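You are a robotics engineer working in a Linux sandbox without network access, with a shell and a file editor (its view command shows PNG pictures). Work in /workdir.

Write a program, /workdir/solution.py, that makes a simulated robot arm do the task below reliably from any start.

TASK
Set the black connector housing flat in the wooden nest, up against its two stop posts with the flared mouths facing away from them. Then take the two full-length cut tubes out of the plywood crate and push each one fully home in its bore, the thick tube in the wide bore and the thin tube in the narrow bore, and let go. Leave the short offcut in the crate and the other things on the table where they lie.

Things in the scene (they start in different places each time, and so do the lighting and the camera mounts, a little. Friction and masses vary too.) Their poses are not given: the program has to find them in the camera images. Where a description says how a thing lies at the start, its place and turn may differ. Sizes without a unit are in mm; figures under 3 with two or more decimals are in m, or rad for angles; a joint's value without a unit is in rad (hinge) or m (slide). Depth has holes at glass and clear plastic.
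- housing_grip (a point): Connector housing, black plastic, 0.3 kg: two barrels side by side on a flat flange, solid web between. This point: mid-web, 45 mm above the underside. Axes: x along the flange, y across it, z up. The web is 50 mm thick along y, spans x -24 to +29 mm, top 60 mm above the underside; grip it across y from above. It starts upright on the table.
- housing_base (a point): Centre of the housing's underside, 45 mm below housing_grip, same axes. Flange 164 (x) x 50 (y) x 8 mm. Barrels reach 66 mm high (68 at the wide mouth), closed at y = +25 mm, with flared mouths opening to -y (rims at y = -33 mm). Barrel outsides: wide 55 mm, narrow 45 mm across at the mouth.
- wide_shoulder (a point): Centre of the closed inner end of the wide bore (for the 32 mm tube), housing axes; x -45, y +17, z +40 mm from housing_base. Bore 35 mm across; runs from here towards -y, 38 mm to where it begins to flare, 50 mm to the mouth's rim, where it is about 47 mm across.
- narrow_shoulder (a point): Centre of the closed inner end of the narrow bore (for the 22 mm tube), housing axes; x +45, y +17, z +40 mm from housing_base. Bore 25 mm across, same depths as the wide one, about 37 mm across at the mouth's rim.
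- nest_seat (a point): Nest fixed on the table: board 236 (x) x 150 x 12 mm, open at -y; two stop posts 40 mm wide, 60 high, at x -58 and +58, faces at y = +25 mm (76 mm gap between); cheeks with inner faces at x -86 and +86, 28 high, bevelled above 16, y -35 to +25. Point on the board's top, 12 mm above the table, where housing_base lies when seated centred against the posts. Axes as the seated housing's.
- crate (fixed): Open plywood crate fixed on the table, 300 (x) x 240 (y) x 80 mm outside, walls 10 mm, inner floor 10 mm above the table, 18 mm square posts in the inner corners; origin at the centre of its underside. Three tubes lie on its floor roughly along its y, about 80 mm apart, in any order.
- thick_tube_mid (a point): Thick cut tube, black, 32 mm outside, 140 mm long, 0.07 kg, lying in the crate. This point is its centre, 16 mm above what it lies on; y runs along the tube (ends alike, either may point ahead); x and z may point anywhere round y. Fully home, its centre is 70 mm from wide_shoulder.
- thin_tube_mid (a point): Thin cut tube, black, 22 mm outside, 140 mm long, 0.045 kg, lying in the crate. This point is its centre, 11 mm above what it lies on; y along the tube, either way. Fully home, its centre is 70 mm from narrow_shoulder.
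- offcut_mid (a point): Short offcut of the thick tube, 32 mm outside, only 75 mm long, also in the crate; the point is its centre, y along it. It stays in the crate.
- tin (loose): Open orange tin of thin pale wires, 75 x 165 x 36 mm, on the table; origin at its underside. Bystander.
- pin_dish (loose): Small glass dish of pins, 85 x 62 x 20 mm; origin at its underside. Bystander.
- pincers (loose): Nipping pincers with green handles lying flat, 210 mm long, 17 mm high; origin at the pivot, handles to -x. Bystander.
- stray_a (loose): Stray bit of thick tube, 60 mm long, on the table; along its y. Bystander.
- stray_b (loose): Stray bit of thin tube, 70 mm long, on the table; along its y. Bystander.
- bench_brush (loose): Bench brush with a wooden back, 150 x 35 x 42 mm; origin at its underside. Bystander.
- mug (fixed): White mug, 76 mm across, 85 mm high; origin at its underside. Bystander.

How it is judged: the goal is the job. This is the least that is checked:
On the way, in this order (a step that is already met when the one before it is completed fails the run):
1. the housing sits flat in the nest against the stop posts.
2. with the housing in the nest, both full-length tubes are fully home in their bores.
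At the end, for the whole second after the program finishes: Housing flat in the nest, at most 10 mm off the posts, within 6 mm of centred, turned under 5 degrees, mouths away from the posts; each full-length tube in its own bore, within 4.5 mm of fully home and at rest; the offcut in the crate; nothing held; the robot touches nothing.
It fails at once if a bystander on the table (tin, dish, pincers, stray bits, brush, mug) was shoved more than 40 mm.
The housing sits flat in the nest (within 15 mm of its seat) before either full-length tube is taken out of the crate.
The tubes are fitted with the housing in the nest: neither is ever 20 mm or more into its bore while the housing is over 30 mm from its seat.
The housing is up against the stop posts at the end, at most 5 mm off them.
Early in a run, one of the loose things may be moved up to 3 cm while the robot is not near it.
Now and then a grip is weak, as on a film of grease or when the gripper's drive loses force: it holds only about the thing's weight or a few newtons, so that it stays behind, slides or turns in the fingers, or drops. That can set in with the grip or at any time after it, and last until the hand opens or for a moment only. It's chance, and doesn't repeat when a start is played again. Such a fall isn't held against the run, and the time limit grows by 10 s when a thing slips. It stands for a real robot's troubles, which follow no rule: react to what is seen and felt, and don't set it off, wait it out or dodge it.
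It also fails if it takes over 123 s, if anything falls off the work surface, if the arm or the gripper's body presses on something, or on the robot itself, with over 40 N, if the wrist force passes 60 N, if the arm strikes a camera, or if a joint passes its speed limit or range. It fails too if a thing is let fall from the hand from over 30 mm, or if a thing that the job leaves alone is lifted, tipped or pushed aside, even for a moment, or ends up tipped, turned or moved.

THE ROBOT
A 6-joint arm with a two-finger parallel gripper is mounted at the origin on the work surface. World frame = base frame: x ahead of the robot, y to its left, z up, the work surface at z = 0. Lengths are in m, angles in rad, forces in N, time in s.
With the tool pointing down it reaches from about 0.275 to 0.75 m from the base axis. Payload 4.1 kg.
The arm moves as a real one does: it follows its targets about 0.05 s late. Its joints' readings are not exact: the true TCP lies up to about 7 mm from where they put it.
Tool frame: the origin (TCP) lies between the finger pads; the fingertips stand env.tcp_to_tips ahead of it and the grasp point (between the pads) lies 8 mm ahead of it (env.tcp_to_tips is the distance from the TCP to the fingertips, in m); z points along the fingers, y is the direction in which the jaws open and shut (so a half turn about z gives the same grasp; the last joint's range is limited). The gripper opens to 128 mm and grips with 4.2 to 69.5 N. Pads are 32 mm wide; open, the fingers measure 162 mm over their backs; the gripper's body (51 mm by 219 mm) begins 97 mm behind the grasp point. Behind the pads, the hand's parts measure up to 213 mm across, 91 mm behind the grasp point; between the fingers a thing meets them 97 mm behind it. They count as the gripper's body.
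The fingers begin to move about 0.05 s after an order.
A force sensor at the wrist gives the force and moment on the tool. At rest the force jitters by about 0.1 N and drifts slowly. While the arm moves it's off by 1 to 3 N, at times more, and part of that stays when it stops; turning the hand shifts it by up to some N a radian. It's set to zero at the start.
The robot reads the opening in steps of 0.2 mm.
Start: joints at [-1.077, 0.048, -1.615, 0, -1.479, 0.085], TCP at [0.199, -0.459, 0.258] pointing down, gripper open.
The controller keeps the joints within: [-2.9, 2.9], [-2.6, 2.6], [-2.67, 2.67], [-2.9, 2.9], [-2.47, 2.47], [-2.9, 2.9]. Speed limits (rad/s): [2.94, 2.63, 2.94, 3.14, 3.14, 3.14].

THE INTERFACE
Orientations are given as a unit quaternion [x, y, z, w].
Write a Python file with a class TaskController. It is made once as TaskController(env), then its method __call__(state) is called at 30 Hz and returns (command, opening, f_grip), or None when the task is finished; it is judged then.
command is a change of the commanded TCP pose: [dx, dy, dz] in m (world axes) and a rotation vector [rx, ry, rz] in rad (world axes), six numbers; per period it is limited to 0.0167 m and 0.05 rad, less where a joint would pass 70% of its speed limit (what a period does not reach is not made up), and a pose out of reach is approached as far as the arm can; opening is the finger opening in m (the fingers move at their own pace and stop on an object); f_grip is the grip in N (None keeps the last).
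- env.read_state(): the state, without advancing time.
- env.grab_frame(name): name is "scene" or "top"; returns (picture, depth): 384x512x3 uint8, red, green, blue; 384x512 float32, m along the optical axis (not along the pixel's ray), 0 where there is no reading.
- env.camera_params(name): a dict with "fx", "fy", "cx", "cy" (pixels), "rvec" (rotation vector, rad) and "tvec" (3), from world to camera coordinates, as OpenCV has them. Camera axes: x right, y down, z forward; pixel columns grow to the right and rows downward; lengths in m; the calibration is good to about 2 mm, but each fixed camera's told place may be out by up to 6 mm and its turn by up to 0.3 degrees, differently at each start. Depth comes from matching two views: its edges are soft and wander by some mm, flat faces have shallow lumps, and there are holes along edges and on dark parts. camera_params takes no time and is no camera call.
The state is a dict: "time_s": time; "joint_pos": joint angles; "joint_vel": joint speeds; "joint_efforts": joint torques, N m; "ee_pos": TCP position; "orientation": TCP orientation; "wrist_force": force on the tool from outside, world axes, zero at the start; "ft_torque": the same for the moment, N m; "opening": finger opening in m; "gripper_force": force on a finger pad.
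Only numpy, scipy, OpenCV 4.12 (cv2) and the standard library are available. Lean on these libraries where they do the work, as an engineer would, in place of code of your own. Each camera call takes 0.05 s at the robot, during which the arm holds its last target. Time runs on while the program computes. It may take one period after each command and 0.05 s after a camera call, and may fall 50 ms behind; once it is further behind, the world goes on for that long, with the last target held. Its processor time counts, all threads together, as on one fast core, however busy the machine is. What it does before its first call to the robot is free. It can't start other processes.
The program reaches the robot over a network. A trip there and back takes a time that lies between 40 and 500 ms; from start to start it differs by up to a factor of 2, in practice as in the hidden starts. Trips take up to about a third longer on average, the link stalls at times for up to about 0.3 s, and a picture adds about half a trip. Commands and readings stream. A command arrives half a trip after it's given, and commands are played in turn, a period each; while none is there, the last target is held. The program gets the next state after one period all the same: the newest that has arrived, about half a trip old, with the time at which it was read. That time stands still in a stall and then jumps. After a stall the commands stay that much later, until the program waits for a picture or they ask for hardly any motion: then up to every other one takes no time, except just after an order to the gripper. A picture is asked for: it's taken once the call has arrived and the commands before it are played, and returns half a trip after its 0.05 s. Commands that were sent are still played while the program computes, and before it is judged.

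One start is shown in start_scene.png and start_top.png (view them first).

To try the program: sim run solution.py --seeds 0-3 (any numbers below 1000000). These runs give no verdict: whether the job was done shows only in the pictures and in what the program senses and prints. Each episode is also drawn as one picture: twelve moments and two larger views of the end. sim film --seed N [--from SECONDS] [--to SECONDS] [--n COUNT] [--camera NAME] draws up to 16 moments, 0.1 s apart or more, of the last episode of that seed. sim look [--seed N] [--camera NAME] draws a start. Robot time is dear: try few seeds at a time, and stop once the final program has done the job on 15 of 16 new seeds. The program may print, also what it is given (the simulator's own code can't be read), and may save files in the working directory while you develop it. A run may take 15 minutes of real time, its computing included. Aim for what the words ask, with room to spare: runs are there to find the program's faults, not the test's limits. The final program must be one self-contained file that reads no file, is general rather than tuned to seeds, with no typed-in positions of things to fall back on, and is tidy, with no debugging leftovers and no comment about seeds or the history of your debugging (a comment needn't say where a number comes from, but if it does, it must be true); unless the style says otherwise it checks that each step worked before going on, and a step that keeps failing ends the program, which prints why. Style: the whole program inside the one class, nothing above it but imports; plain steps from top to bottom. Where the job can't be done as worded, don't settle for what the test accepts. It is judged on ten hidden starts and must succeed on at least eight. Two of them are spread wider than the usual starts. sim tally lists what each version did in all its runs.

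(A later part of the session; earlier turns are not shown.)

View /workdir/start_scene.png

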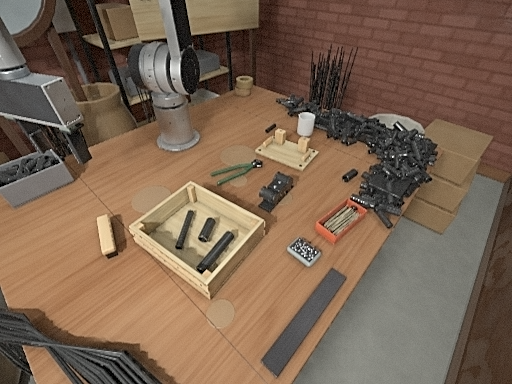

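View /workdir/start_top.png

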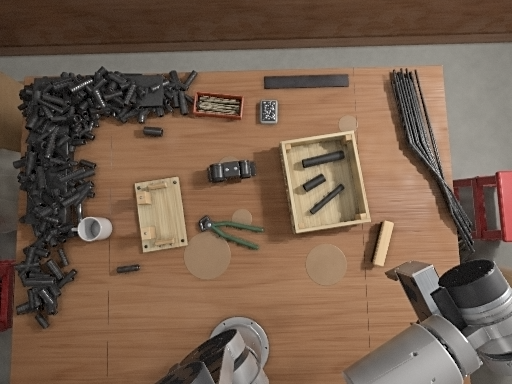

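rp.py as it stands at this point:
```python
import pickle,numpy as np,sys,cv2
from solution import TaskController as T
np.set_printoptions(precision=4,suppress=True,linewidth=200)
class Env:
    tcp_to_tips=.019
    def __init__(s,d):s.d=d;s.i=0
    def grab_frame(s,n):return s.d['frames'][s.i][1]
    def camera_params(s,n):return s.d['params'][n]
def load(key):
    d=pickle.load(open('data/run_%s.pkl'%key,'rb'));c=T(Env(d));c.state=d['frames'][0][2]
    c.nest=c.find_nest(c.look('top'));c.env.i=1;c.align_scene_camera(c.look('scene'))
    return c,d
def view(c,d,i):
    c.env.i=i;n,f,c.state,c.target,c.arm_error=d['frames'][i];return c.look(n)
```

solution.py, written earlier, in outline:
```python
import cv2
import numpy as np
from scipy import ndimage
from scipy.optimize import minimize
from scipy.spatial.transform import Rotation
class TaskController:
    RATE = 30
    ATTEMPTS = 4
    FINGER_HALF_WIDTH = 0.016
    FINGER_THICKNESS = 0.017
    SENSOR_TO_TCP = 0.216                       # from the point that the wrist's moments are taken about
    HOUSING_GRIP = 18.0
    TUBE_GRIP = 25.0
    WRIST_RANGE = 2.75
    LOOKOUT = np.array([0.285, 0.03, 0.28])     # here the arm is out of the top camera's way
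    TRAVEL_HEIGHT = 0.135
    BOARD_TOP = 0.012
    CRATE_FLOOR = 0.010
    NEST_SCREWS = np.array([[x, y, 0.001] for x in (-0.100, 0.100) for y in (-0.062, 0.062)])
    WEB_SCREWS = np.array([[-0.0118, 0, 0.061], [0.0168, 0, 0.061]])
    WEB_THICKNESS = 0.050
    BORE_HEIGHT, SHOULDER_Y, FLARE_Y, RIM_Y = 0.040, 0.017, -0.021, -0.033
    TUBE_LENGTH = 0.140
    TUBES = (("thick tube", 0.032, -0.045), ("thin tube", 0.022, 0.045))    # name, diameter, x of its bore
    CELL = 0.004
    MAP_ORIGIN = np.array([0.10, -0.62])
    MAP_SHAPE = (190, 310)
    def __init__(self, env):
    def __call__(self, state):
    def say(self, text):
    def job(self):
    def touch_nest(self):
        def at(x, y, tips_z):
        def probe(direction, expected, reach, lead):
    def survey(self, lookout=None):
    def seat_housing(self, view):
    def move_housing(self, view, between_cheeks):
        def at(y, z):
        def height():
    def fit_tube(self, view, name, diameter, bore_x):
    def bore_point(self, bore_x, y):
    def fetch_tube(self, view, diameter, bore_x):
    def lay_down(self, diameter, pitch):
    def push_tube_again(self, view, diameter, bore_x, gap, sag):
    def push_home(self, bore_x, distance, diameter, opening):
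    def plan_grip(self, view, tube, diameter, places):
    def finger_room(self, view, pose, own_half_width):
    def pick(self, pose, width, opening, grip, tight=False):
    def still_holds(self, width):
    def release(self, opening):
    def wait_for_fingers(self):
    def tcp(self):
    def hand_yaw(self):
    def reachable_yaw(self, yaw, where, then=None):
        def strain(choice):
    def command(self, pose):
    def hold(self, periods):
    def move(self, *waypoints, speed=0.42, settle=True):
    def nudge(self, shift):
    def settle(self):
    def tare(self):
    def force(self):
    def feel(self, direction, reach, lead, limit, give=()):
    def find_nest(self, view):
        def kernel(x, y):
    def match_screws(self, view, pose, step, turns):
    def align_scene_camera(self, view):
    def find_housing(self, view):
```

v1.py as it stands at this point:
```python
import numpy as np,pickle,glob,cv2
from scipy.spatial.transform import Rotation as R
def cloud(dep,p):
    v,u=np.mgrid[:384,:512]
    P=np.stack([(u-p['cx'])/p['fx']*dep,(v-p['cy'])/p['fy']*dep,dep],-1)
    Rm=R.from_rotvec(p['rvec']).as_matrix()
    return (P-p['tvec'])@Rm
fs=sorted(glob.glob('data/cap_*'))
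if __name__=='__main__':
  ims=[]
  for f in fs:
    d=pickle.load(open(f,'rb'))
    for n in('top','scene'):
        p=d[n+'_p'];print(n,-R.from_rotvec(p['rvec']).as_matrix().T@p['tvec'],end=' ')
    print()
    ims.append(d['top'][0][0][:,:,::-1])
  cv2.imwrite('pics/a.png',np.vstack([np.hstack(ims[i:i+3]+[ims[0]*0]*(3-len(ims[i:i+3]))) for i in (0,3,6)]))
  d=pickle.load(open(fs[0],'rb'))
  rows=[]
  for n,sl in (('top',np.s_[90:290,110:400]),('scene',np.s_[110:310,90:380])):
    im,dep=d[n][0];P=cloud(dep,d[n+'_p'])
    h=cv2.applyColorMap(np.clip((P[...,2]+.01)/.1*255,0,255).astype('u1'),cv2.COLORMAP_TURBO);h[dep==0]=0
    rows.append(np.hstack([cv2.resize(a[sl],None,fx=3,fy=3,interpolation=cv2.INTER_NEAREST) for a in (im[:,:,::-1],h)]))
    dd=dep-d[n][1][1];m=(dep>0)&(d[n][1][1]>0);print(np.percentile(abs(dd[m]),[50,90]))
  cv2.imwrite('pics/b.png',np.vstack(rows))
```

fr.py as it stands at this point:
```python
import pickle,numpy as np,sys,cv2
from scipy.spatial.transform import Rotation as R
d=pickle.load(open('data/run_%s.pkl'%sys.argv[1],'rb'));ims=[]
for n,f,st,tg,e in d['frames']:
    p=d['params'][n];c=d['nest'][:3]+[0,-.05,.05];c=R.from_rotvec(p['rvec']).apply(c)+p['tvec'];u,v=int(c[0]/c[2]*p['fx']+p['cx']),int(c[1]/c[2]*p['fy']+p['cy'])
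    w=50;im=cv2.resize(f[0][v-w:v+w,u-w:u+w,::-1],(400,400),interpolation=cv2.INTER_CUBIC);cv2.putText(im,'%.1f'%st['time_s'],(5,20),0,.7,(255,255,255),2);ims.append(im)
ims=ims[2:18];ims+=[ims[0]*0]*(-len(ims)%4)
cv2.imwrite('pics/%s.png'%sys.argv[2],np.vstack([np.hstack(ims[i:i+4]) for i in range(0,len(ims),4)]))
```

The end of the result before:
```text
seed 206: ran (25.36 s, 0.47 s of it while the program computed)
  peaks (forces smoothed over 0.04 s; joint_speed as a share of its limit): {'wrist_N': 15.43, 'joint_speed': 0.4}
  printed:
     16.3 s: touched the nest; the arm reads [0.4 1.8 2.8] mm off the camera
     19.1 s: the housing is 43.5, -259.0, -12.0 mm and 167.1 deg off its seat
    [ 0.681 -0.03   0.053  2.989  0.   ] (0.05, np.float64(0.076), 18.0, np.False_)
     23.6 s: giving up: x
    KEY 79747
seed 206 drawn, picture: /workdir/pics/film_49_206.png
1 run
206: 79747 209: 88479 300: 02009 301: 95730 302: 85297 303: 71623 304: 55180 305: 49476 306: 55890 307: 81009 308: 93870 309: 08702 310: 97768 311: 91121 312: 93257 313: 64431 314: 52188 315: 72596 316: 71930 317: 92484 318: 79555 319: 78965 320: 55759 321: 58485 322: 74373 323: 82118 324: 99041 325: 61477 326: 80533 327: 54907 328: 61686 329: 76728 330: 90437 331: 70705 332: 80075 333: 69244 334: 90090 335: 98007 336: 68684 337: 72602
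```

```bash
cd /workdir; cat > t10.py <<'E'
import pickle,glob,time,numpy as np,cv2,sys
from solution import TaskController as T
np.set_printoptions(precision=3,suppress=True,linewidth=250,floatmode='fixed',sign=' ')
class Env:
    tcp_to_tips=.019
    def __init__(s,d,i=0):s.d=d;s.i=i
    def grab_frame(s,n):return s.d[n][s.i]
    def camera_params(s,n):return s.d[n+'_p']
def draw(c,v,items,centre,w,S=220):
    k=6;u,vv=c.project(v['camera'],centre).astype(int);im=cv2.resize(c.env.grab_frame('top')[0][vv-w:vv+w,u-w:u+w,::-1],None,fx=k,fy=k,interpolation=cv2.INTER_CUBIC)
    for parts,p,col in items:
        if p is None: continue
        o=cv2.resize(c.silhouette(v['camera'],parts,p,np.array([u-w,vv-w]),(2*w,2*w)),None,fx=k,fy=k,interpolation=cv2.INTER_CUBIC)>.5
        cv2.drawContours(im,cv2.findContours(o.astype('u1'),cv2.RETR_LIST,1)[0],-1,col,2)
    return cv2.resize(im,(S,S),interpolation=cv2.INTER_AREA)
A=[];B=[]
for f in sorted(glob.glob('data/cap2*'))+sorted(glob.glob('data/cap_*')):
  d=pickle.load(open(f,'rb'));out=[]
  for i in(0,1):
    c=T(Env(d,i));c.state={'time_s':0}
    try: c.nest=c.find_nest(c.look('top'));v=c.look('top');h=c.housing=c.find_housing(v)
    except RuntimeError as e: print(f,e);continue
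    tb=[c.find_tube(v,dm) for dm in(.032,.022)];out.append((c.nest,h,tb))
    bad=[j for j,t in enumerate(tb) if t is None or t[4]!=0 or abs(t[2]-(.026,.021)[j])>1e-4]
    if bad or h[2]!=0: print('  BAD',f,i,h,tb)
    tight=[c.plan_grip(v,t,dm,(-.009,-.021,-.033)) for t,dm in zip(tb,(.032,.022)) if t is not None]
    if any(t[2] or t[0][0]!=-.009 for t in tight): print('  tight',f,tight)
  if len(out)==2:
    (n0,h0,t0),(n1,h1,t1)=out
    D=lambda a,b,p:np.array([np.linalg.norm((a-b)[:2])*1e3,np.degrees((a[3]-b[3]+p/2)%p-p/2)]).round(1).tolist() if a is not None and b is not None else None
    print(f[-9:-4],n1[[0,1,3]],h1[[0,1,3]],D(n0,n1,6.283),D(h0,h1,6.283),[D(a,b,3.1416) for a,b in zip(t0,t1)])
    A.append(draw(c,v,[(c.housing_parts(),h,(0,0,255))],h[:3]+[0,0,.03],32));cv2.putText(A[-1],f[-9:-4],(3,14),0,.5,(255,255,255))
    g=[t for t in tb if t is not None]
    B.append(draw(c,v,[(c.tube_parts(dm),t,col) for t,dm,col in zip(tb,(.032,.022),((0,0,255),(255,128,0)))],np.mean(g,0)[:3],52));cv2.putText(B[-1],f[-9:-4],(3,14),0,.5,(255,255,255))
for L,n in((A,'a'),(B,'b')):
  L+=[L[0]*0]*(-len(L)%8);cv2.imwrite('pics/%s.png'%n,np.vstack([np.hstack(L[i:i+8]) for i in range(0,len(L),8)]))
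E
OMP_NUM_THREADS=1 python3 t10.py; cat > t11.py <<'E'
from rp import *
c,d=load('79747')
for i in(0,2,3):
    v=view(c,d,i);print(c.find_housing(v))
E
python3 t11.py
```

View /workdir/pics/a.png

View /workdir/pics/b.png

```text
  BAD data/cap2_02009.pkl 0 [ 0.452 -0.012 -0.000  5.301  0.000] [array([ 0.422, -0.355,  0.026,  1.533,  0.000]), array([ 0.343, -0.342,  0.021,  1.490,  0.000])]
  BAD data/cap2_02009.pkl 1 [ 0.451 -0.011 -0.000  5.301  0.000] [array([ 0.421, -0.354,  0.026,  1.531,  0.000]), array([ 0.342, -0.342,  0.021,  1.492,  0.000])]
02009 [ 0.506  0.282 -0.003] [ 0.451 -0.011  5.301] [1.1, 0.0] [1.0, 0.0] [[1.2, 0.1], [1.1, -0.1]]
  BAD data/cap2_08702.pkl 0 [ 0.565  0.013 -0.000  3.897  0.000] [array([ 0.534, -0.391,  0.026,  1.563,  0.000]), array([ 0.454, -0.406,  0.021,  1.639,  0.000])]
  BAD data/cap2_08702.pkl 1 [ 0.565  0.013 -0.000  3.907  0.000] [array([ 0.535, -0.392,  0.026,  1.565,  0.000]), array([ 0.454, -0.406,  0.021,  1.641,  0.000])]
08702 [ 0.417  0.315  0.141] [ 0.565  0.013  3.907] [0.9, 0.0] [0.9, -0.5] [[1.1, -0.1], [1.1, -0.1]]
  BAD data/cap2_49476.pkl 0 [ 0.623 -0.003 -0.000  1.401  0.000] [array([ 0.586, -0.303,  0.026,  1.543,  0.000]), array([ 0.484, -0.309,  0.021,  1.575,  0.000])]
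  BAD data/cap2_49476.pkl 1 [ 0.624 -0.004 -0.000  1.401  0.000] [array([ 0.587, -0.304,  0.026,  1.539,  0.000]), array([ 0.485, -0.309,  0.021,  1.576,  0.000])]
49476 [ 0.413  0.256 -0.074] [ 0.624 -0.004  1.401] [0.9, -0.0] [1.1, 0.0] [[1.3, 0.2], [0.9, -0.1]]
  BAD data/cap2_52188.pkl 0 [ 0.493  0.078 -0.000  2.828  0.000] [array([ 0.554, -0.140,  0.026,  1.550,  0.000]), array([ 0.634, -0.127,  0.021,  1.616,  0.000])]
  BAD data/cap2_52188.pkl 1 [ 0.494  0.078 -0.000  2.834  0.000] [array([ 0.556, -0.141,  0.026,  1.538,  0.000]), array([ 0.636, -0.127,  0.021,  1.616,  0.000])]
52188 [ 0.521  0.263  0.019] [ 0.494  0.078  2.834] [2.0, -0.0] [2.0, -0.3] [[1.6, 0.6], [2.0, 0.0]]
  BAD data/cap2_54907.pkl 0 [ 0.678  0.036 -0.000  1.898  0.000] [array([ 0.575, -0.340,  0.026,  1.207,  0.000]), array([ 0.496, -0.321,  0.021,  1.508,  0.000])]
  BAD data/cap2_54907.pkl 1 [ 0.679  0.036 -0.000  1.896  0.000] [array([ 0.575, -0.340,  0.026,  1.205,  0.000]), array([ 0.497, -0.319,  0.021,  1.509,  0.000])]
54907 [ 0.532  0.279 -0.096] [ 0.679  0.036  1.896] [0.4, 0.0] [0.4, 0.1] [[0.3, 0.1], [1.1, -0.0]]
  BAD data/cap2_55180.pkl 0 [ 0.499 -0.053 -0.000  0.445  0.000] [array([ 0.575, -0.335,  0.026,  1.506,  0.000]), array([ 0.411, -0.317,  0.021,  1.502,  0.000])]
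  BAD data/cap2_55180.pkl 1 [ 0.497 -0.054 -0.000  0.442  0.000] [array([ 0.574, -0.337,  0.026,  1.504,  0.000]), array([ 0.410, -0.318,  0.021,  1.503,  0.000])]
55180 [ 0.486  0.307  0.005] [ 0.497 -0.054  0.442] [1.9, 0.0] [1.8, 0.2] [[2.1, 0.1], [2.1, -0.1]]
  BAD data/cap2_55759.pkl 0 [ 0.665  0.031 -0.000  3.912  0.000] [array([ 0.649, -0.212,  0.026,  1.563,  0.000]), array([ 0.577, -0.212,  0.021,  1.694,  0.000])]
  BAD data/cap2_55759.pkl 1 [ 0.666  0.032 -0.000  3.916  0.000] [array([ 0.649, -0.211,  0.026,  1.567,  0.000]), array([ 0.577, -0.212,  0.021,  1.695,  0.000])]
55759 [ 0.543  0.194 -0.125] [ 0.666  0.032  3.916] [0.9, -0.0] [0.9, -0.2] [[0.8, -0.2], [0.6, -0.0]]
  BAD data/cap2_55890.pkl 0 [ 0.609 -0.047 -0.000  5.253  0.000] [array([ 0.407, -0.298,  0.026,  1.574,  0.000]), array([ 0.567, -0.304,  0.021,  1.754,  0.000])]
  BAD data/cap2_55890.pkl 1 [ 0.608 -0.048 -0.000  5.254  0.000] [array([ 0.407, -0.298,  0.026,  1.569,  0.000]), array([ 0.566, -0.305,  0.021,  1.755,  0.000])]
55890 [ 0.586  0.309 -0.104] [ 0.608 -0.048  5.254] [0.8, -0.0] [0.8, -0.1] [[0.4, 0.3], [0.8, -0.1]]
  BAD data/cap2_58485.pkl 0 [ 0.503  0.121 -0.000  4.266  0.000] [array([ 0.592, -0.215,  0.026,  1.578,  0.000]), array([ 0.508, -0.206,  0.021,  1.609,  0.000])]
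  BAD data/cap2_58485.pkl 1 [ 0.503  0.121 -0.000  4.275  0.000] [array([ 0.591, -0.215,  0.026,  1.578,  0.000]), array([ 0.507, -0.206,  0.021,  1.613,  0.000])]
58485 [ 0.491  0.318  0.141] [ 0.503  0.121  4.275] [0.7, 0.0] [0.7, -0.5] [[0.8, -0.0], [0.9, -0.3]]
  BAD data/cap2_61477.pkl 0 [ 0.670  0.097 -0.000  4.247  0.000] [array([ 0.509, -0.347,  0.026,  1.908,  0.000]), array([ 0.355, -0.367,  0.021,  1.559,  0.000])]
  BAD data/cap2_61477.pkl 1 [ 0.670  0.097 -0.000  4.246  0.000] [array([ 0.509, -0.348,  0.026,  1.914,  0.000]), array([ 0.354, -0.368,  0.021,  1.537,  0.000])]
61477 [ 0.473  0.175 -0.091] [ 0.670  0.097  4.246] [0.5, -0.0] [0.5, 0.1] [[0.9, -0.4], [0.4, 1.3]]
  BAD data/cap2_61686.pkl 0 [ 0.487  0.038 -0.000  2.057  0.000] [array([ 0.553, -0.230,  0.026,  1.700,  0.000]), array([ 0.391, -0.235,  0.021,  1.571,  0.000])]
  BAD data/cap2_61686.pkl 1 [ 0.489  0.038 -0.000  2.059  0.000] [array([ 0.555, -0.231,  0.026,  1.696,  0.000]), array([ 0.393, -0.236,  0.021,  1.570,  0.000])]
61686 [ 0.515  0.319  0.154] [ 0.489  0.038  2.059] [2.1, -0.0] [1.9, -0.1] [[2.2, 0.2], [2.0, 0.0]]
  BAD data/cap2_64431.pkl 0 [ 0.576 -0.050 -0.000  3.559  0.000] [array([ 0.343, -0.357,  0.026,  1.579,  0.000]), array([ 0.438, -0.354,  0.021,  0.951,  0.000])]
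  BAD data/cap2_64431.pkl 1 [ 0.576 -0.050 -0.000  3.558  0.000] [array([ 0.343, -0.359,  0.026,  1.593,  0.000]), array([ 0.438, -0.355,  0.021,  0.952,  0.000])]
64431 [ 0.456  0.168 -0.011] [ 0.576 -0.050  3.558] [0.9, 0.0] [0.8, 0.1] [[2.2, -0.8], [1.1, -0.1]]
  BAD data/cap2_68684.pkl 0 [ 0.617 -0.021 -0.000  5.115  0.000] [array([ 0.590, -0.292,  0.026,  1.565,  0.000]), array([ 0.451, -0.281,  0.021,  1.475,  0.000])]
  BAD data/cap2_68684.pkl 1 [ 0.615 -0.020 -0.000  5.112  0.000] [array([ 0.589, -0.291,  0.026,  1.568,  0.000]), array([ 0.449, -0.280,  0.021,  1.475,  0.000])]
68684 [ 0.546  0.205 -0.049] [ 0.615 -0.020  5.112] [1.9, 0.0] [1.8, 0.2] [[1.7, -0.2], [1.9, -0.0]]
  BAD data/cap2_69244.pkl 0 [ 0.559 -0.074 -0.000  3.430  0.000] [array([ 0.508, -0.340,  0.026,  1.668,  0.000]), array([ 0.428, -0.334,  0.021,  1.726,  0.000])]
  BAD data/cap2_69244.pkl 1 [ 0.558 -0.074 -0.000  3.431  0.000] [array([ 0.507, -0.341,  0.026,  1.667,  0.000]), array([ 0.427, -0.335,  0.021,  1.727,  0.000])]
69244 [ 0.551  0.245 -0.136] [ 0.558 -0.074  3.431] [0.8, 0.0] [0.7, -0.1] [[0.8, 0.0], [0.8, -0.1]]
  BAD data/cap2_70705.pkl 0 [ 0.537  0.061 -0.000  5.749  0.000] [array([ 0.593, -0.305,  0.026,  1.565,  0.000]), array([ 0.437, -0.286,  0.021,  1.449,  0.000])]
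  BAD data/cap2_70705.pkl 1 [ 0.537  0.061 -0.000  5.760  0.000] [array([ 0.593, -0.305,  0.026,  1.568,  0.000]), array([ 0.437, -0.286,  0.021,  1.447,  0.000])]
70705 [ 0.501  0.256  0.004] [ 0.537  0.061  5.760] [0.2, 0.0] [0.4, -0.6] [[0.3, -0.2], [0.5, 0.1]]
  BAD data/cap2_71623.pkl 0 [ 0.494 -0.031 -0.000  2.813  0.000] [array([ 0.424, -0.306,  0.026,  1.573,  0.000]), array([ 0.500, -0.307,  0.021,  1.435,  0.000])]
  BAD data/cap2_71623.pkl 1 [ 0.494 -0.032 -0.000  2.820  0.000] [array([ 0.425, -0.307,  0.026,  1.568,  0.000]), array([ 0.501, -0.307,  0.021,  1.434,  0.000])]
71623 [ 0.597  0.269 -0.008] [ 0.494 -0.032  2.820] [0.9, -0.0] [0.9, -0.4] [[1.1, 0.3], [0.9, 0.1]]
  BAD data/cap2_71930.pkl 0 [ 0.642 -0.066 -0.000  5.555  0.000] [array([ 0.592, -0.309,  0.026,  1.650,  0.000]), array([ 0.448, -0.345,  0.021,  1.984,  0.000])]
  BAD data/cap2_71930.pkl 1 [ 0.642 -0.065 -0.000  5.554  0.000] [array([ 0.591, -0.308,  0.026,  1.651,  0.000]), array([ 0.447, -0.344,  0.021,  1.986,  0.000])]
71930 [ 0.612  0.218  0.002] [ 0.642 -0.065  5.554] [1.2, 0.0] [1.1, 0.0] [[1.2, -0.0], [1.4, -0.1]]
  BAD data/cap2_72596.pkl 0 [ 0.555  0.083 -0.000  0.204  0.000] [array([ 0.558, -0.325,  0.026,  1.613,  0.000]), array([ 0.463, -0.328,  0.021,  1.695,  0.000])]
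  BAD data/cap2_72596.pkl 1 [ 0.556  0.083 -0.000  0.209  0.000] [array([ 0.558, -0.326,  0.026,  1.614,  0.000]), array([ 0.464, -0.329,  0.021,  1.693,  0.000])]
72596 [ 0.613  0.363  0.106] [ 0.556  0.083  0.209] [0.9, -0.0] [0.9, -0.3] [[1.0, -0.0], [1.1, 0.1]]
  BAD data/cap2_72602.pkl 0 [ 0.638  0.065 -0.000  6.170  0.000] [array([ 0.397, -0.295,  0.026,  1.773,  0.000]), array([ 0.474, -0.297,  0.021,  1.792,  0.000])]
  BAD data/cap2_72602.pkl 1 [ 0.638  0.065 -0.000  6.168  0.000] [array([ 0.397, -0.295,  0.026,  1.773,  0.000]), array([ 0.474, -0.296,  0.021,  1.786,  0.000])]
72602 [ 0.512  0.263  0.031] [ 0.638  0.065  6.168] [0.2, 0.0] [0.3, 0.1] [[0.6, 0.0], [0.8, 0.3]]
  BAD data/cap2_74373.pkl 0 [ 0.588 -0.067 -0.000  4.743  0.000] [array([ 0.342, -0.309,  0.026,  1.492,  0.000]), array([ 0.425, -0.301,  0.021,  1.589,  0.000])]
  BAD data/cap2_74373.pkl 1 [ 0.587 -0.066 -0.000  4.732  0.000] [array([ 0.341, -0.309,  0.026,  1.490,  0.000]), array([ 0.424, -0.301,  0.021,  1.589,  0.000])]
74373 [ 0.594  0.312 -0.147] [ 0.587 -0.066  4.732] [1.1, 0.0] [1.1, 0.6] [[1.4, 0.1], [1.0, 0.0]]
  BAD data/cap2_76728.pkl 0 [ 0.526  0.109 -0.000  1.844  0.000] [array([ 0.365, -0.352,  0.026,  1.802,  0.000]), array([ 0.529, -0.324,  0.021,  1.716,  0.000])]
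  BAD data/cap2_76728.pkl 1 [ 0.527  0.110 -0.000  1.846  0.000] [array([ 0.366, -0.351,  0.026,  1.797,  0.000]), array([ 0.530, -0.323,  0.021,  1.716,  0.000])]
76728 [ 0.598  0.353 -0.043] [ 0.527  0.110  1.846] [1.3, -0.0] [1.2, -0.1] [[1.4, 0.3], [1.4, -0.0]]
  BAD data/cap2_78965.pkl 0 [ 0.494  0.121 -0.000  1.844  0.000] [array([ 0.552, -0.309,  0.026,  1.529,  0.000]), array([ 0.387, -0.289,  0.021,  1.580,  0.000])]
  BAD data/cap2_78965.pkl 1 [ 0.494  0.121 -0.000  1.846  0.000] [array([ 0.552, -0.309,  0.026,  1.531,  0.000]), array([ 0.387, -0.290,  0.021,  1.581,  0.000])]
78965 [ 0.598  0.343 -0.040] [ 0.494  0.121  1.846] [0.2, -0.0] [0.1, -0.1] [[0.2, -0.1], [0.7, -0.1]]
  BAD data/cap2_79555.pkl 0 [ 0.560  0.075 -0.000  0.068  0.000] [array([ 0.600, -0.203,  0.026,  0.704,  0.000]), array([ 0.477, -0.170,  0.021,  1.492,  0.000])]
  tight data/cap2_79555.pkl [(array([-0.033,  0.000,  0.009]), np.float64(0.048200435028076874), np.False_), (array([-0.009,  0.000,  0.012]), np.float64(0.048), np.False_)]
  BAD data/cap2_79555.pkl 1 [ 0.560  0.075 -0.000  0.066  0.000] [array([ 0.601, -0.204,  0.026,  0.706,  0.000]), array([ 0.477, -0.170,  0.021,  1.490,  0.000])]
79555 [ 0.555  0.302 -0.072] [ 0.560  0.075  0.066] [0.6, -0.0] [0.5, 0.1] [[0.9, -0.1], [0.1, 0.1]]
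  BAD data/cap2_79747.pkl 0 [ 0.664 -0.034 -0.000  2.990  0.000] [array([ 0.397, -0.318,  0.026,  1.690,  0.000]), array([ 0.397, -0.318,  0.021,  1.685,  0.000])]
  BAD data/cap2_79747.pkl 1 [ 0.663 -0.033 -0.000  2.986  0.000] [array([ 0.396, -0.317,  0.026,  1.685,  0.000]), array([ 0.396, -0.317,  0.021,  1.689,  0.000])]
  tight data/cap2_79747.pkl [(array([-0.009,  0.000,  0.009]), np.float64(0.057999999999999996), np.False_), (array([-0.021,  0.000,  0.012]), np.float64(0.048), np.False_)]
79747 [ 0.621  0.225  0.073] [ 0.663 -0.033  2.986] [1.1, 0.0] [1.0, 0.2] [[1.2, 0.3], [1.5, -0.2]]
  BAD data/cap2_80075.pkl 0 [ 0.625  0.035 -0.000  2.205  0.000] [array([ 0.468, -0.342,  0.026,  1.559,  0.000]), array([ 0.638, -0.325,  0.021,  1.703,  0.000])]
  BAD data/cap2_80075.pkl 1 [ 0.626  0.035 -0.000  2.206  0.000] [array([ 0.469, -0.342,  0.026,  1.556,  0.000]), array([ 0.639, -0.325,  0.021,  1.703,  0.000])]
80075 [ 0.590  0.255  0.065] [ 0.626  0.035  2.206] [1.0, -0.0] [1.0, -0.1] [[1.3, 0.2], [1.0, 0.0]]
  BAD data/cap2_80533.pkl 0 [ 0.624 -0.055 -0.000  4.877  0.000] [array([ 0.577, -0.350,  0.026,  1.444,  0.000]), array([ 0.644, -0.317,  0.021,  1.650,  0.000])]
  BAD data/cap2_80533.pkl 1 [ 0.626 -0.056 -0.000  4.867  0.000] [array([ 0.578, -0.350,  0.026,  1.447,  0.000]), array([ 0.645, -0.320,  0.021,  1.650,  0.000])]
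80533 [ 0.571  0.152  0.078] [ 0.626 -0.056  4.867] [1.2, 0.0] [1.2, 0.5] [[1.3, -0.2], [2.7, -0.0]]
  BAD data/cap2_81009.pkl 0 [ 0.546 -0.030 -0.000  5.605  0.000] [array([ 0.622, -0.340,  0.026,  1.752,  0.000]), array([ 0.459, -0.353,  0.021,  1.768,  0.000])]
  BAD data/cap2_81009.pkl 1 [ 0.547 -0.029 -0.000  5.602  0.000] [array([ 0.623, -0.340,  0.026,  1.746,  0.000]), array([ 0.461, -0.353,  0.021,  1.769,  0.000])]
81009 [ 0.392  0.243 -0.114] [ 0.547 -0.029  5.602] [1.2, -0.0] [1.2, 0.2] [[0.9, 0.3], [1.5, -0.1]]
  BAD data/cap2_82118.pkl 0 [ 0.498  0.049 -0.000  0.469  0.000] [array([ 0.397, -0.387,  0.026,  1.594,  0.000]), array([ 0.561, -0.375,  0.021,  1.458,  0.000])]
  BAD data/cap2_82118.pkl 1 [ 0.499  0.049 -0.000  0.469  0.000] [array([ 0.399, -0.387,  0.026,  1.586,  0.000]), array([ 0.562, -0.377,  0.021,  1.456,  0.000])]
82118 [ 0.596  0.245  0.040] [ 0.499  0.049  0.469] [1.5, -0.0] [1.3, 0.0] [[1.7, 0.4], [2.1, 0.1]]
  BAD data/cap2_85297.pkl 0 [ 0.640 -0.054 -0.000  4.362  0.000] [array([ 0.554, -0.347,  0.026,  1.632,  0.000]), array([ 0.477, -0.321,  0.021,  1.681,  0.000])]
  BAD data/cap2_85297.pkl 1 [ 0.640 -0.055 -0.000  4.364  0.000] [array([ 0.554, -0.348,  0.026,  1.632,  0.000]), array([ 0.477, -0.323,  0.021,  1.679,  0.000])]
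85297 [ 0.605  0.326  0.049] [ 0.640 -0.055  4.364] [1.0, -0.0] [0.9, -0.1] [[0.4, -0.0], [1.3, 0.1]]
  BAD data/cap2_88479.pkl 0 [ 0.601 -0.013 -0.000  3.725  0.000] [array([ 0.341, -0.305,  0.026,  1.472,  0.000]), array([ 0.422, -0.328,  0.021,  1.497,  0.000])]
  BAD data/cap2_88479.pkl 1 [ 0.602 -0.013 -0.000  3.727  0.000] [array([ 0.342, -0.306,  0.026,  1.465,  0.000]), array([ 0.423, -0.328,  0.021,  1.499,  0.000])]
88479 [ 0.426  0.289  0.078] [ 0.602 -0.013  3.727] [0.9, -0.0] [0.9, -0.1] [[1.0, 0.4], [0.9, -0.1]]
data/cap2_90090.pkl no upright housing was found
data/cap2_90090.pkl no upright housing was found
  BAD data/cap2_90437.pkl 0 [ 0.622 -0.081 -0.000  0.819  0.000] [array([ 0.509, -0.362,  0.026,  1.253,  0.000]), array([ 0.438, -0.359,  0.021,  1.410,  0.000])]
  BAD data/cap2_90437.pkl 1 [ 0.620 -0.082 -0.000  0.818  0.000] [array([ 0.508, -0.363,  0.026,  1.253,  0.000]), array([ 0.437, -0.360,  0.021,  1.405,  0.000])]
  tight data/cap2_90437.pkl [(array([-0.009,  0.000,  0.009]), np.float64(0.057999999999999996), np.False_), (array([-0.021,  0.000,  0.012]), np.float64(0.048), np.False_)]
90437 [ 0.619  0.266  0.127] [ 0.620 -0.082  0.818] [1.4, 0.0] [1.4, 0.1] [[1.4, -0.0], [1.5, 0.3]]
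  BAD data/cap2_91121.pkl 0 [ 0.558  0.155 -0.000  3.262  0.000] [array([ 0.421, -0.284,  0.026,  1.477,  0.000]), array([ 0.348, -0.280,  0.021,  1.367,  0.000])]
  BAD data/cap2_91121.pkl 1 [ 0.558  0.155 -0.000  3.261  0.000] [array([ 0.421, -0.284,  0.026,  1.472,  0.000]), array([ 0.348, -0.281,  0.021,  1.367,  0.000])]
91121 [ 0.434  0.313  0.011] [ 0.558  0.155  3.261] [0.6, 0.0] [0.6, 0.0] [[0.8, 0.2], [0.6, 0.0]]
  BAD data/cap2_92484.pkl 0 [ 0.559  0.053 -0.000  0.135  0.000] [array([ 0.583, -0.287,  0.026,  1.433,  0.000]), array([ 0.656, -0.273,  0.021,  1.592,  0.000])]
  BAD data/cap2_92484.pkl 1 [ 0.559  0.053 -0.000  0.138  0.000] [array([ 0.583, -0.287,  0.026,  1.429,  0.000]), array([ 0.656, -0.273,  0.021,  1.593,  0.000])]
92484 [ 0.612  0.312  0.052] [ 0.559  0.053  0.138] [0.1, 0.0] [0.0, -0.2] [[0.4, 0.2], [0.0, -0.0]]
  BAD data/cap2_93257.pkl 0 [ 0.483  0.030 -0.000  3.029  0.000] [array([ 0.357, -0.290,  0.026,  1.615,  0.000]), array([ 0.423, -0.287,  0.021,  1.699,  0.000])]
  BAD data/cap2_93257.pkl 1 [ 0.483  0.030 -0.000  3.027  0.000] [array([ 0.357, -0.290,  0.026,  1.598,  0.000]), array([ 0.422, -0.287,  0.021,  1.697,  0.000])]
93257 [ 0.453  0.251  0.124] [ 0.483  0.030  3.027] [0.4, -0.0] [0.3, 0.1] [[0.5, 1.0], [0.5, 0.1]]
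  BAD data/cap2_93870.pkl 0 [ 0.515 -0.047 -0.000  0.582  0.000] [array([ 0.398, -0.380,  0.026,  1.589,  0.000]), array([ 0.482, -0.370,  0.021,  1.547,  0.000])]
  BAD data/cap2_93870.pkl 1 [ 0.515 -0.048 -0.000  0.580  0.000] [array([ 0.397, -0.380,  0.026,  1.597,  0.000]), array([ 0.482, -0.373,  0.021,  1.546,  0.000])]
93870 [ 0.559  0.276  0.029] [ 0.515 -0.048  0.580] [0.5, -0.0] [0.5, 0.1] [[0.7, -0.4], [2.8, 0.1]]
  BAD data/cap2_95730.pkl 0 [ 0.581  0.071 -0.000  2.229  0.000] [array([ 0.431, -0.351,  0.026,  1.609,  0.000]), array([ 0.505, -0.345,  0.021,  1.709,  0.000])]
  BAD data/cap2_95730.pkl 1 [ 0.580  0.073 -0.000  2.226  0.000] [array([ 0.430, -0.349,  0.026,  1.608,  0.000]), array([ 0.504, -0.343,  0.021,  1.704,  0.000])]
95730 [ 0.429  0.254  0.084] [ 0.580  0.073  2.226] [2.1, -0.0] [2.0, 0.2] [[2.2, 0.1], [1.9, 0.3]]
  BAD data/cap2_97768.pkl 0 [ 0.585 -0.072 -0.000  5.728  0.000] [array([ 0.529, -0.316,  0.026,  1.406,  0.000]), array([ 0.388, -0.320,  0.021,  1.625,  0.000])]
  tight data/cap2_97768.pkl [(array([-0.033,  0.000,  0.009]), np.float64(0.04591695295526986), np.False_), (array([-0.009,  0.000,  0.012]), np.float64(0.048), np.False_)]
  BAD data/cap2_97768.pkl 1 [ 0.585 -0.072 -0.000  5.734  0.000] [array([ 0.530, -0.315,  0.026,  1.405,  0.000]), array([ 0.388, -0.320,  0.021,  1.625,  0.000])]
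  tight data/cap2_97768.pkl [(array([-0.033,  0.000,  0.009]), np.float64(0.04765130187054639), np.False_), (array([-0.009,  0.000,  0.012]), np.float64(0.048), np.False_)]
97768 [ 0.646  0.183  0.087] [ 0.585 -0.072  5.734] [0.4, -0.0] [0.4, -0.3] [[0.4, 0.0], [0.3, -0.0]]
  BAD data/cap2_98007.pkl 0 [ 0.625  0.094 -0.000  1.101  0.000] [array([ 0.470, -0.199,  0.026,  1.512,  0.000]), array([ 0.546, -0.199,  0.021,  1.495,  0.000])]
  BAD data/cap2_98007.pkl 1 [ 0.623  0.095 -0.000  1.094  0.000] [array([ 0.468, -0.198,  0.026,  1.511,  0.000]), array([ 0.542, -0.200,  0.021,  1.510,  0.000])]
98007 [ 0.543  0.291  0.105] [ 0.623  0.095  1.094] [2.2, 0.0] [2.1, 0.4] [[2.3, 0.0], [3.4, -0.9]]
  BAD data/cap2_99041.pkl 0 [ 0.483  0.019 -0.000  4.295  0.000] [array([ 0.467, -0.349,  0.026,  1.228,  0.000]), array([ 0.554, -0.349,  0.021,  1.479,  0.000])]
  BAD data/cap2_99041.pkl 1 [ 0.483  0.020 -0.000  4.296  0.000] [array([ 0.467, -0.349,  0.026,  1.225,  0.000]), array([ 0.554, -0.348,  0.021,  1.478,  0.000])]
99041 [ 0.428  0.250 -0.095] [ 0.483  0.020  4.296] [0.6, -0.0] [0.6, -0.0] [[0.4, 0.2], [0.8, 0.0]]
  BAD data/cap_1799223381130.pkl 0 [ 0.642 -0.001 -0.000  4.225  0.000] [array([ 0.437, -0.349,  0.026,  1.352,  0.000]), array([ 0.518, -0.357,  0.021,  1.371,  0.000])]
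  BAD data/cap_1799223381130.pkl 1 [ 0.643 -0.001 -0.000  4.228  0.000] [array([ 0.438, -0.350,  0.026,  1.351,  0.000]), array([ 0.520, -0.358,  0.021,  1.372,  0.000])]
81130 [ 0.432  0.188 -0.056] [ 0.643 -0.001  4.228] [1.1, -0.0] [1.2, -0.1] [[1.1, 0.0], [1.3, -0.1]]
  BAD data/cap_1799223381163.pkl 0 [ 0.647  0.084 -0.000  5.204  0.000] [array([ 0.350, -0.259,  0.026,  1.683,  0.000]), array([ 0.511, -0.222,  0.021,  1.705,  0.000])]
  BAD data/cap_1799223381163.pkl 1 [ 0.646  0.083 -0.000  5.201  0.000] [array([ 0.349, -0.259,  0.026,  1.684,  0.000]), array([ 0.510, -0.224,  0.021,  1.711,  0.000])]
81163 [ 0.430  0.283  0.069] [ 0.646  0.083  5.201] [1.6, 0.0] [1.5, 0.2] [[1.5, -0.0], [1.9, -0.4]]
  BAD data/cap_1799223381170.pkl 0 [ 0.543  0.136 -0.000  5.987  0.000] [array([ 0.496, -0.327,  0.026,  1.446,  0.000]), array([ 0.571, -0.350,  0.021,  1.193,  0.000])]
  BAD data/cap_1799223381170.pkl 1 [ 0.543  0.136 -0.000  5.990  0.000] [array([ 0.497, -0.327,  0.026,  1.443,  0.000]), array([ 0.572, -0.350,  0.021,  1.191,  0.000])]
81170 [ 0.557  0.315 -0.126] [ 0.543  0.136  5.990] [0.4, 0.0] [0.4, -0.2] [[0.8, 0.2], [0.6, 0.1]]
  BAD data/cap_1799223381285.pkl 0 [ 0.557  0.094 -0.000  4.392  0.000] [array([ 0.430, -0.291,  0.026,  1.467,  0.000]), array([ 0.352, -0.279,  0.021,  1.326,  0.000])]
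  BAD data/cap_1799223381285.pkl 1 [ 0.556  0.095 -0.000  4.394  0.000] [array([ 0.429, -0.290,  0.026,  1.471,  0.000]), array([ 0.351, -0.279,  0.021,  1.323,  0.000])]
81285 [ 0.404  0.311  0.030] [ 0.556  0.095  4.394] [1.0, 0.0] [1.0, -0.1] [[1.1, -0.2], [0.8, 0.1]]
  BAD data/cap_1799223386368.pkl 0 [ 0.598  0.087 -0.000  3.912  0.000] [array([ 0.591, -0.312,  0.026,  1.553,  0.000]), array([ 0.515, -0.305,  0.021,  1.450,  0.000])]
  BAD data/cap_1799223386368.pkl 1 [ 0.599  0.086 -0.000  3.915  0.000] [array([ 0.592, -0.313,  0.026,  1.550,  0.000]), array([ 0.516, -0.306,  0.021,  1.448,  0.000])]
86368 [ 0.557  0.269  0.007] [ 0.599  0.086  3.915] [1.5, -0.0] [1.5, -0.2] [[1.7, 0.1], [2.0, 0.1]]
  BAD data/cap_1799223386393.pkl 0 [ 0.477  0.120 -0.000  3.989  0.000] [array([ 0.473, -0.294,  0.026,  1.508,  0.000]), array([ 0.538, -0.271,  0.021,  1.395,  0.000])]
  BAD data/cap_1799223386393.pkl 1 [ 0.478  0.120 -0.000  3.978  0.000] [array([ 0.475, -0.295,  0.026,  1.505,  0.000]), array([ 0.539, -0.272,  0.021,  1.395,  0.000])]
86393 [ 0.605  0.380  0.080] [ 0.478  0.120  3.978] [1.6, -0.0] [1.6, 0.6] [[1.7, 0.2], [1.8, 0.0]]
  BAD data/cap_1799223386503.pkl 0 [ 0.549  0.088 -0.000  4.101  0.000] [array([ 0.439, -0.166,  0.026,  1.371,  0.000]), array([ 0.595, -0.177,  0.021,  1.460,  0.000])]
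  BAD data/cap_1799223386503.pkl 1 [ 0.550  0.088 -0.000  4.107  0.000] [array([ 0.440, -0.165,  0.026,  1.376,  0.000]), array([ 0.597, -0.177,  0.021,  1.460,  0.000])]
86503 [ 0.521  0.291 -0.005] [ 0.550  0.088  4.107] [1.4, -0.0] [1.4, -0.3] [[1.6, -0.3], [1.5, 0.0]]
  BAD data/cap_1799223386516.pkl 0 [ 0.602  0.081 -0.000  6.155  0.000] [array([ 0.565, -0.129,  0.026,  1.413,  0.000]), array([ 0.483, -0.138,  0.021,  1.450,  0.000])]
  BAD data/cap_1799223386516.pkl 1 [ 0.601  0.082 -0.000  6.159  0.000] [array([ 0.565, -0.129,  0.026,  1.415,  0.000]), array([ 0.482, -0.137,  0.021,  1.447,  0.000])]
86516 [ 0.580  0.230  0.050] [ 0.601  0.082  6.159] [0.5, 0.0] [0.4, -0.2] [[0.6, -0.1], [0.6, 0.2]]
[ 0.6637 -0.0337 -0.      2.9903  0.    ]
[ 0.6838 -0.0301 -0.      2.989   0.    ]
[ 0.6838 -0.0301 -0.      2.9941  0.    ]
```

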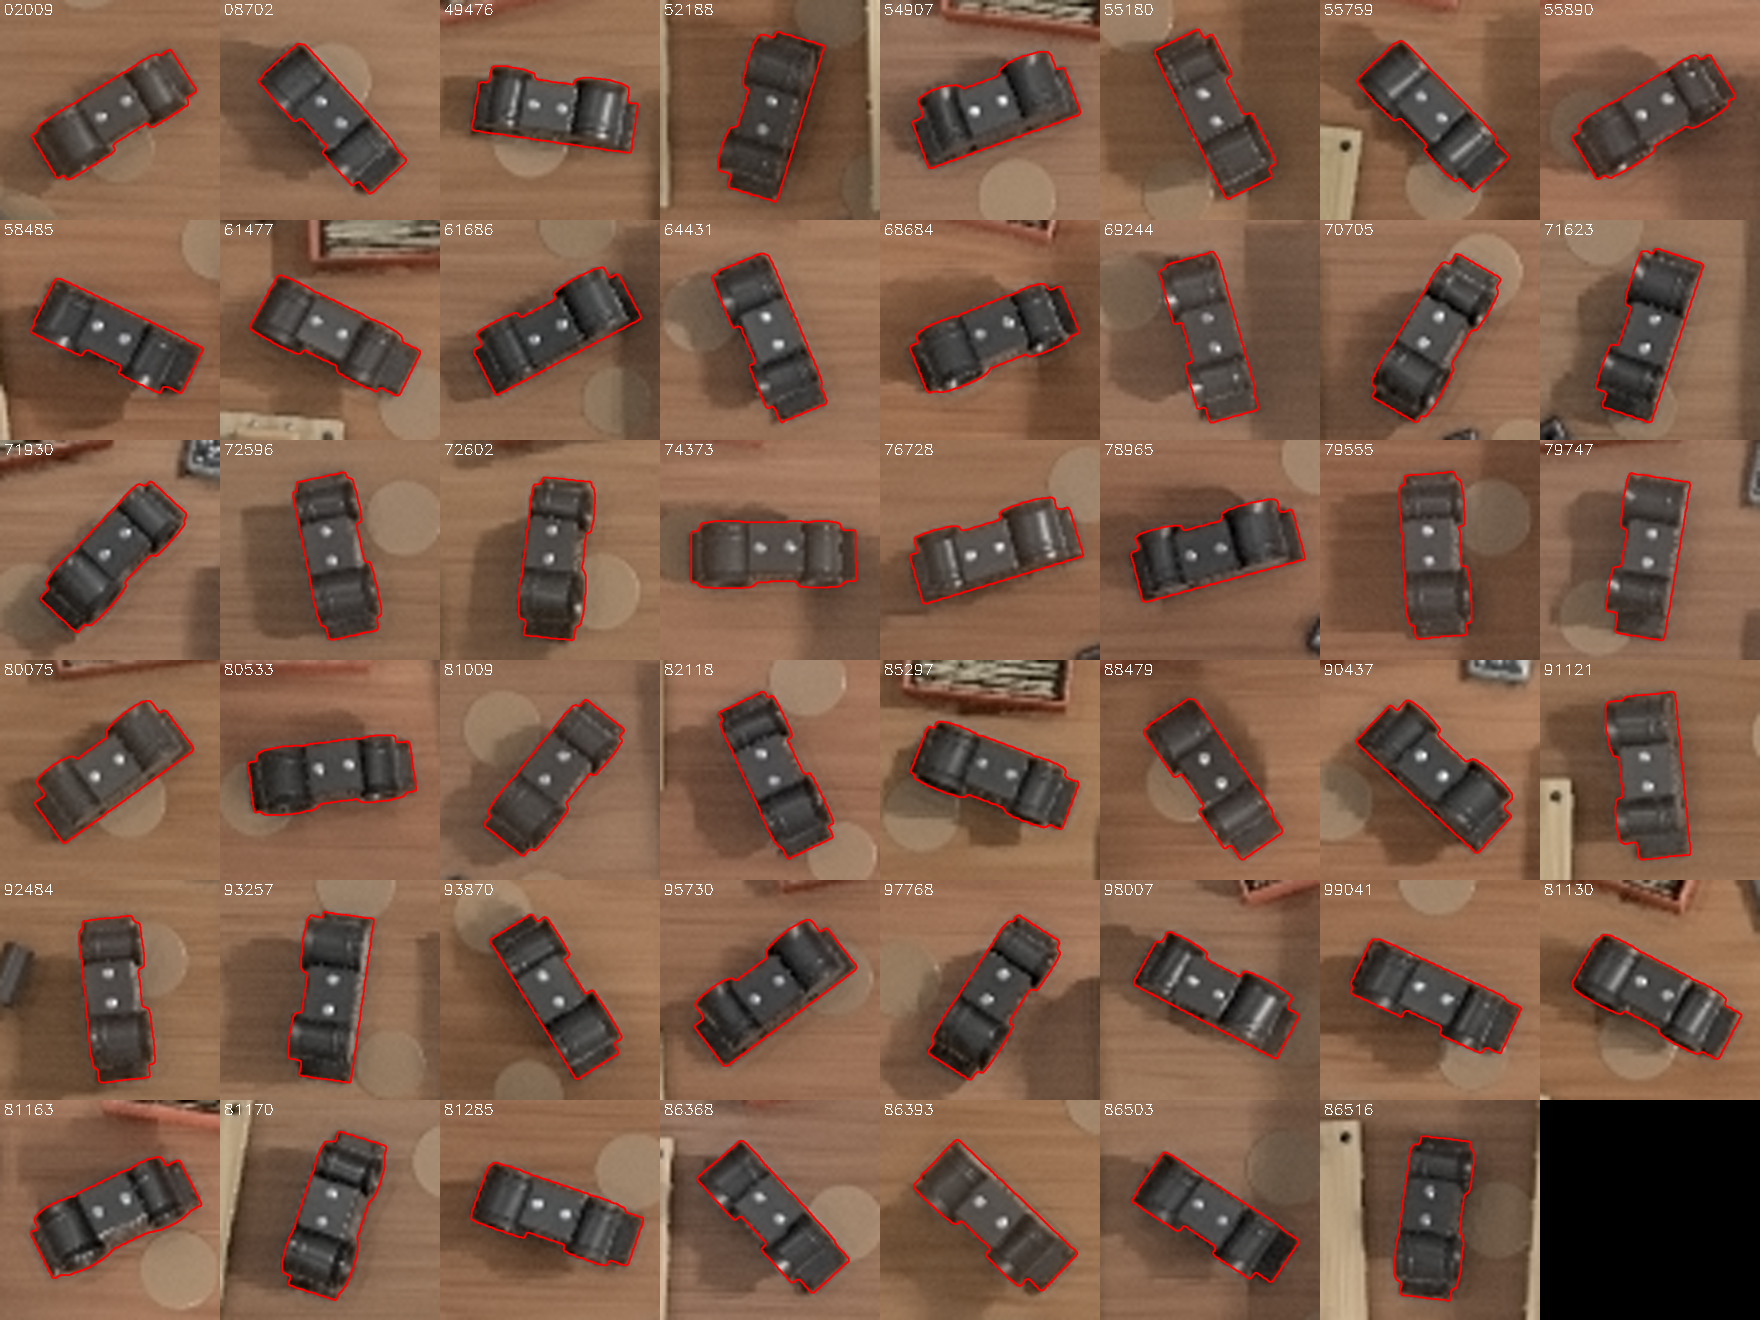

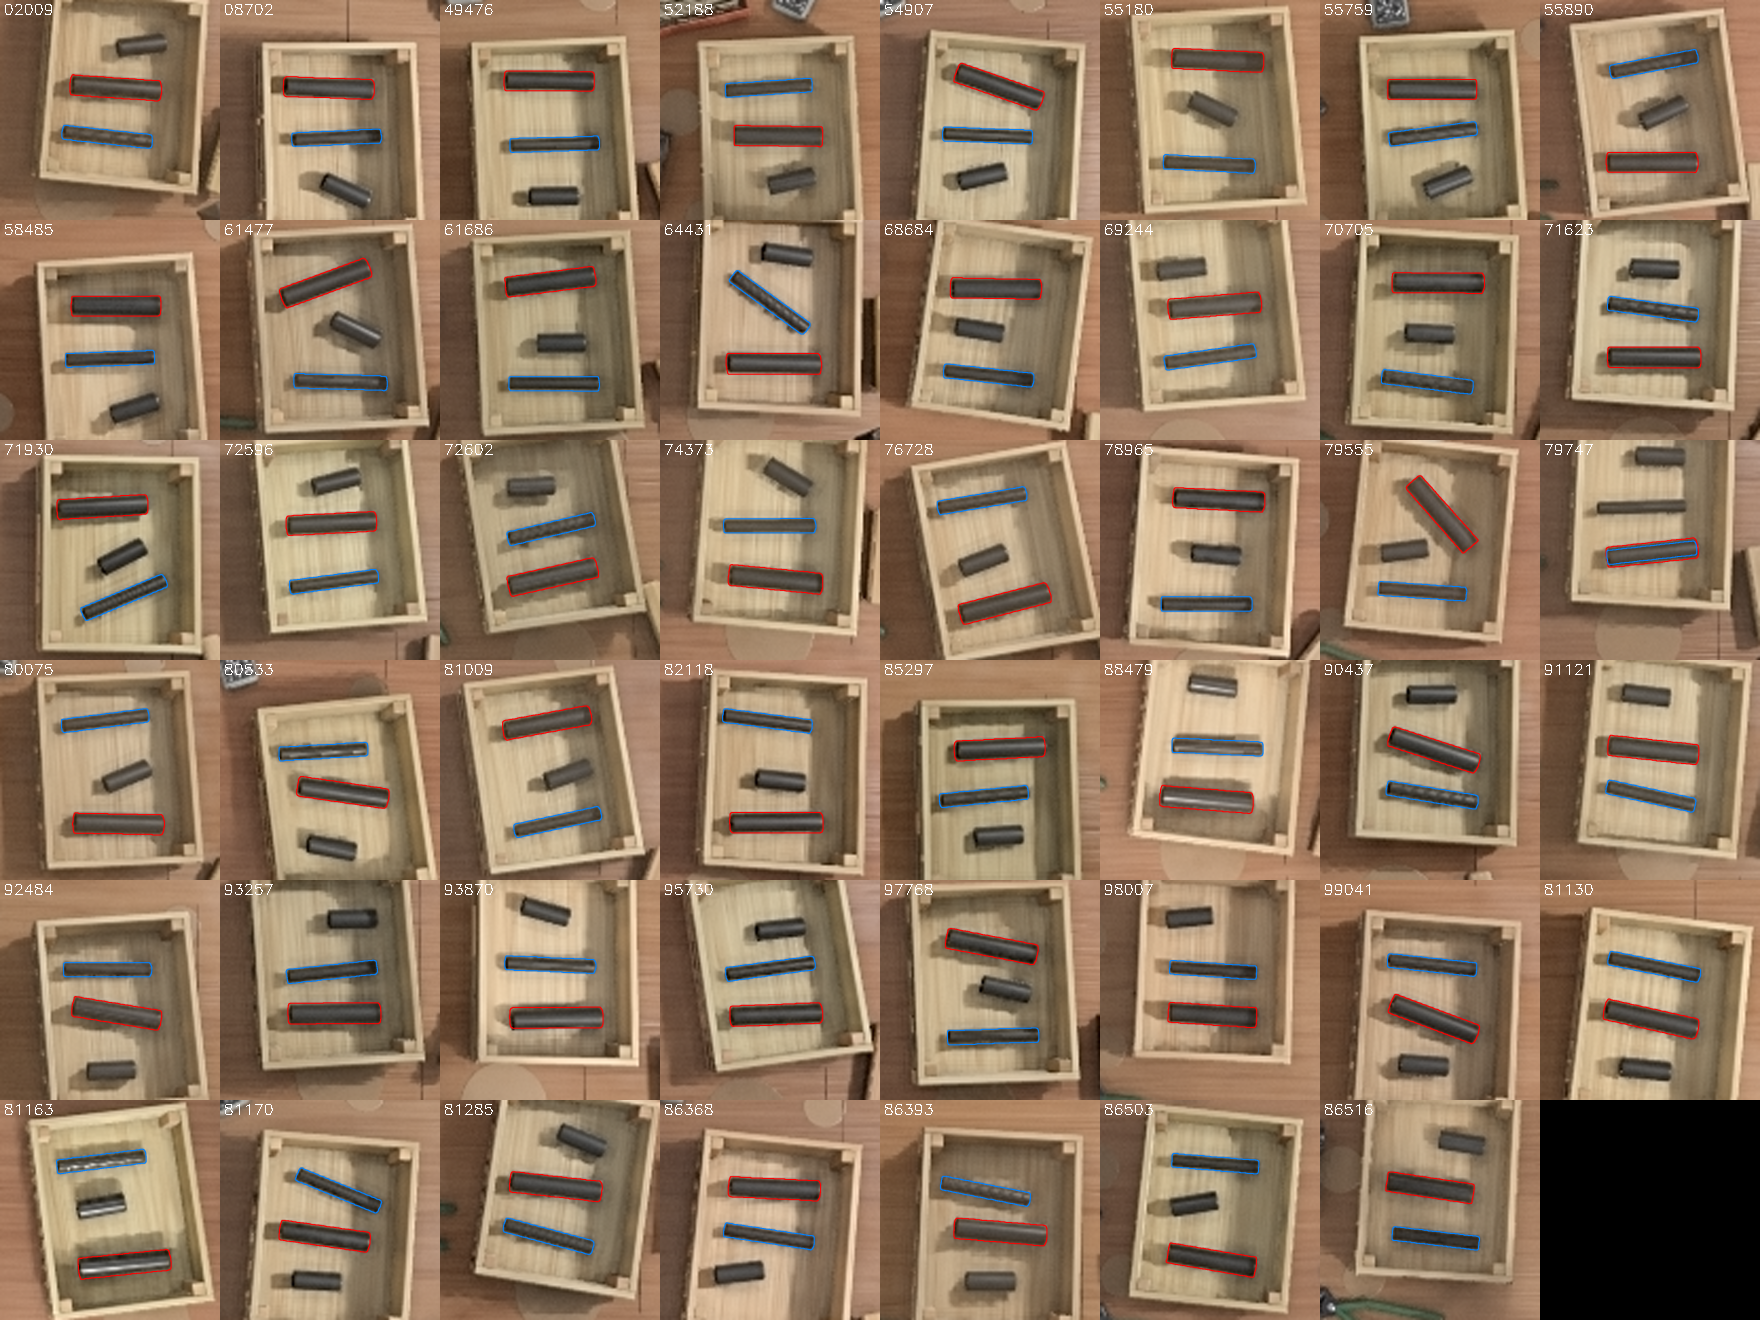

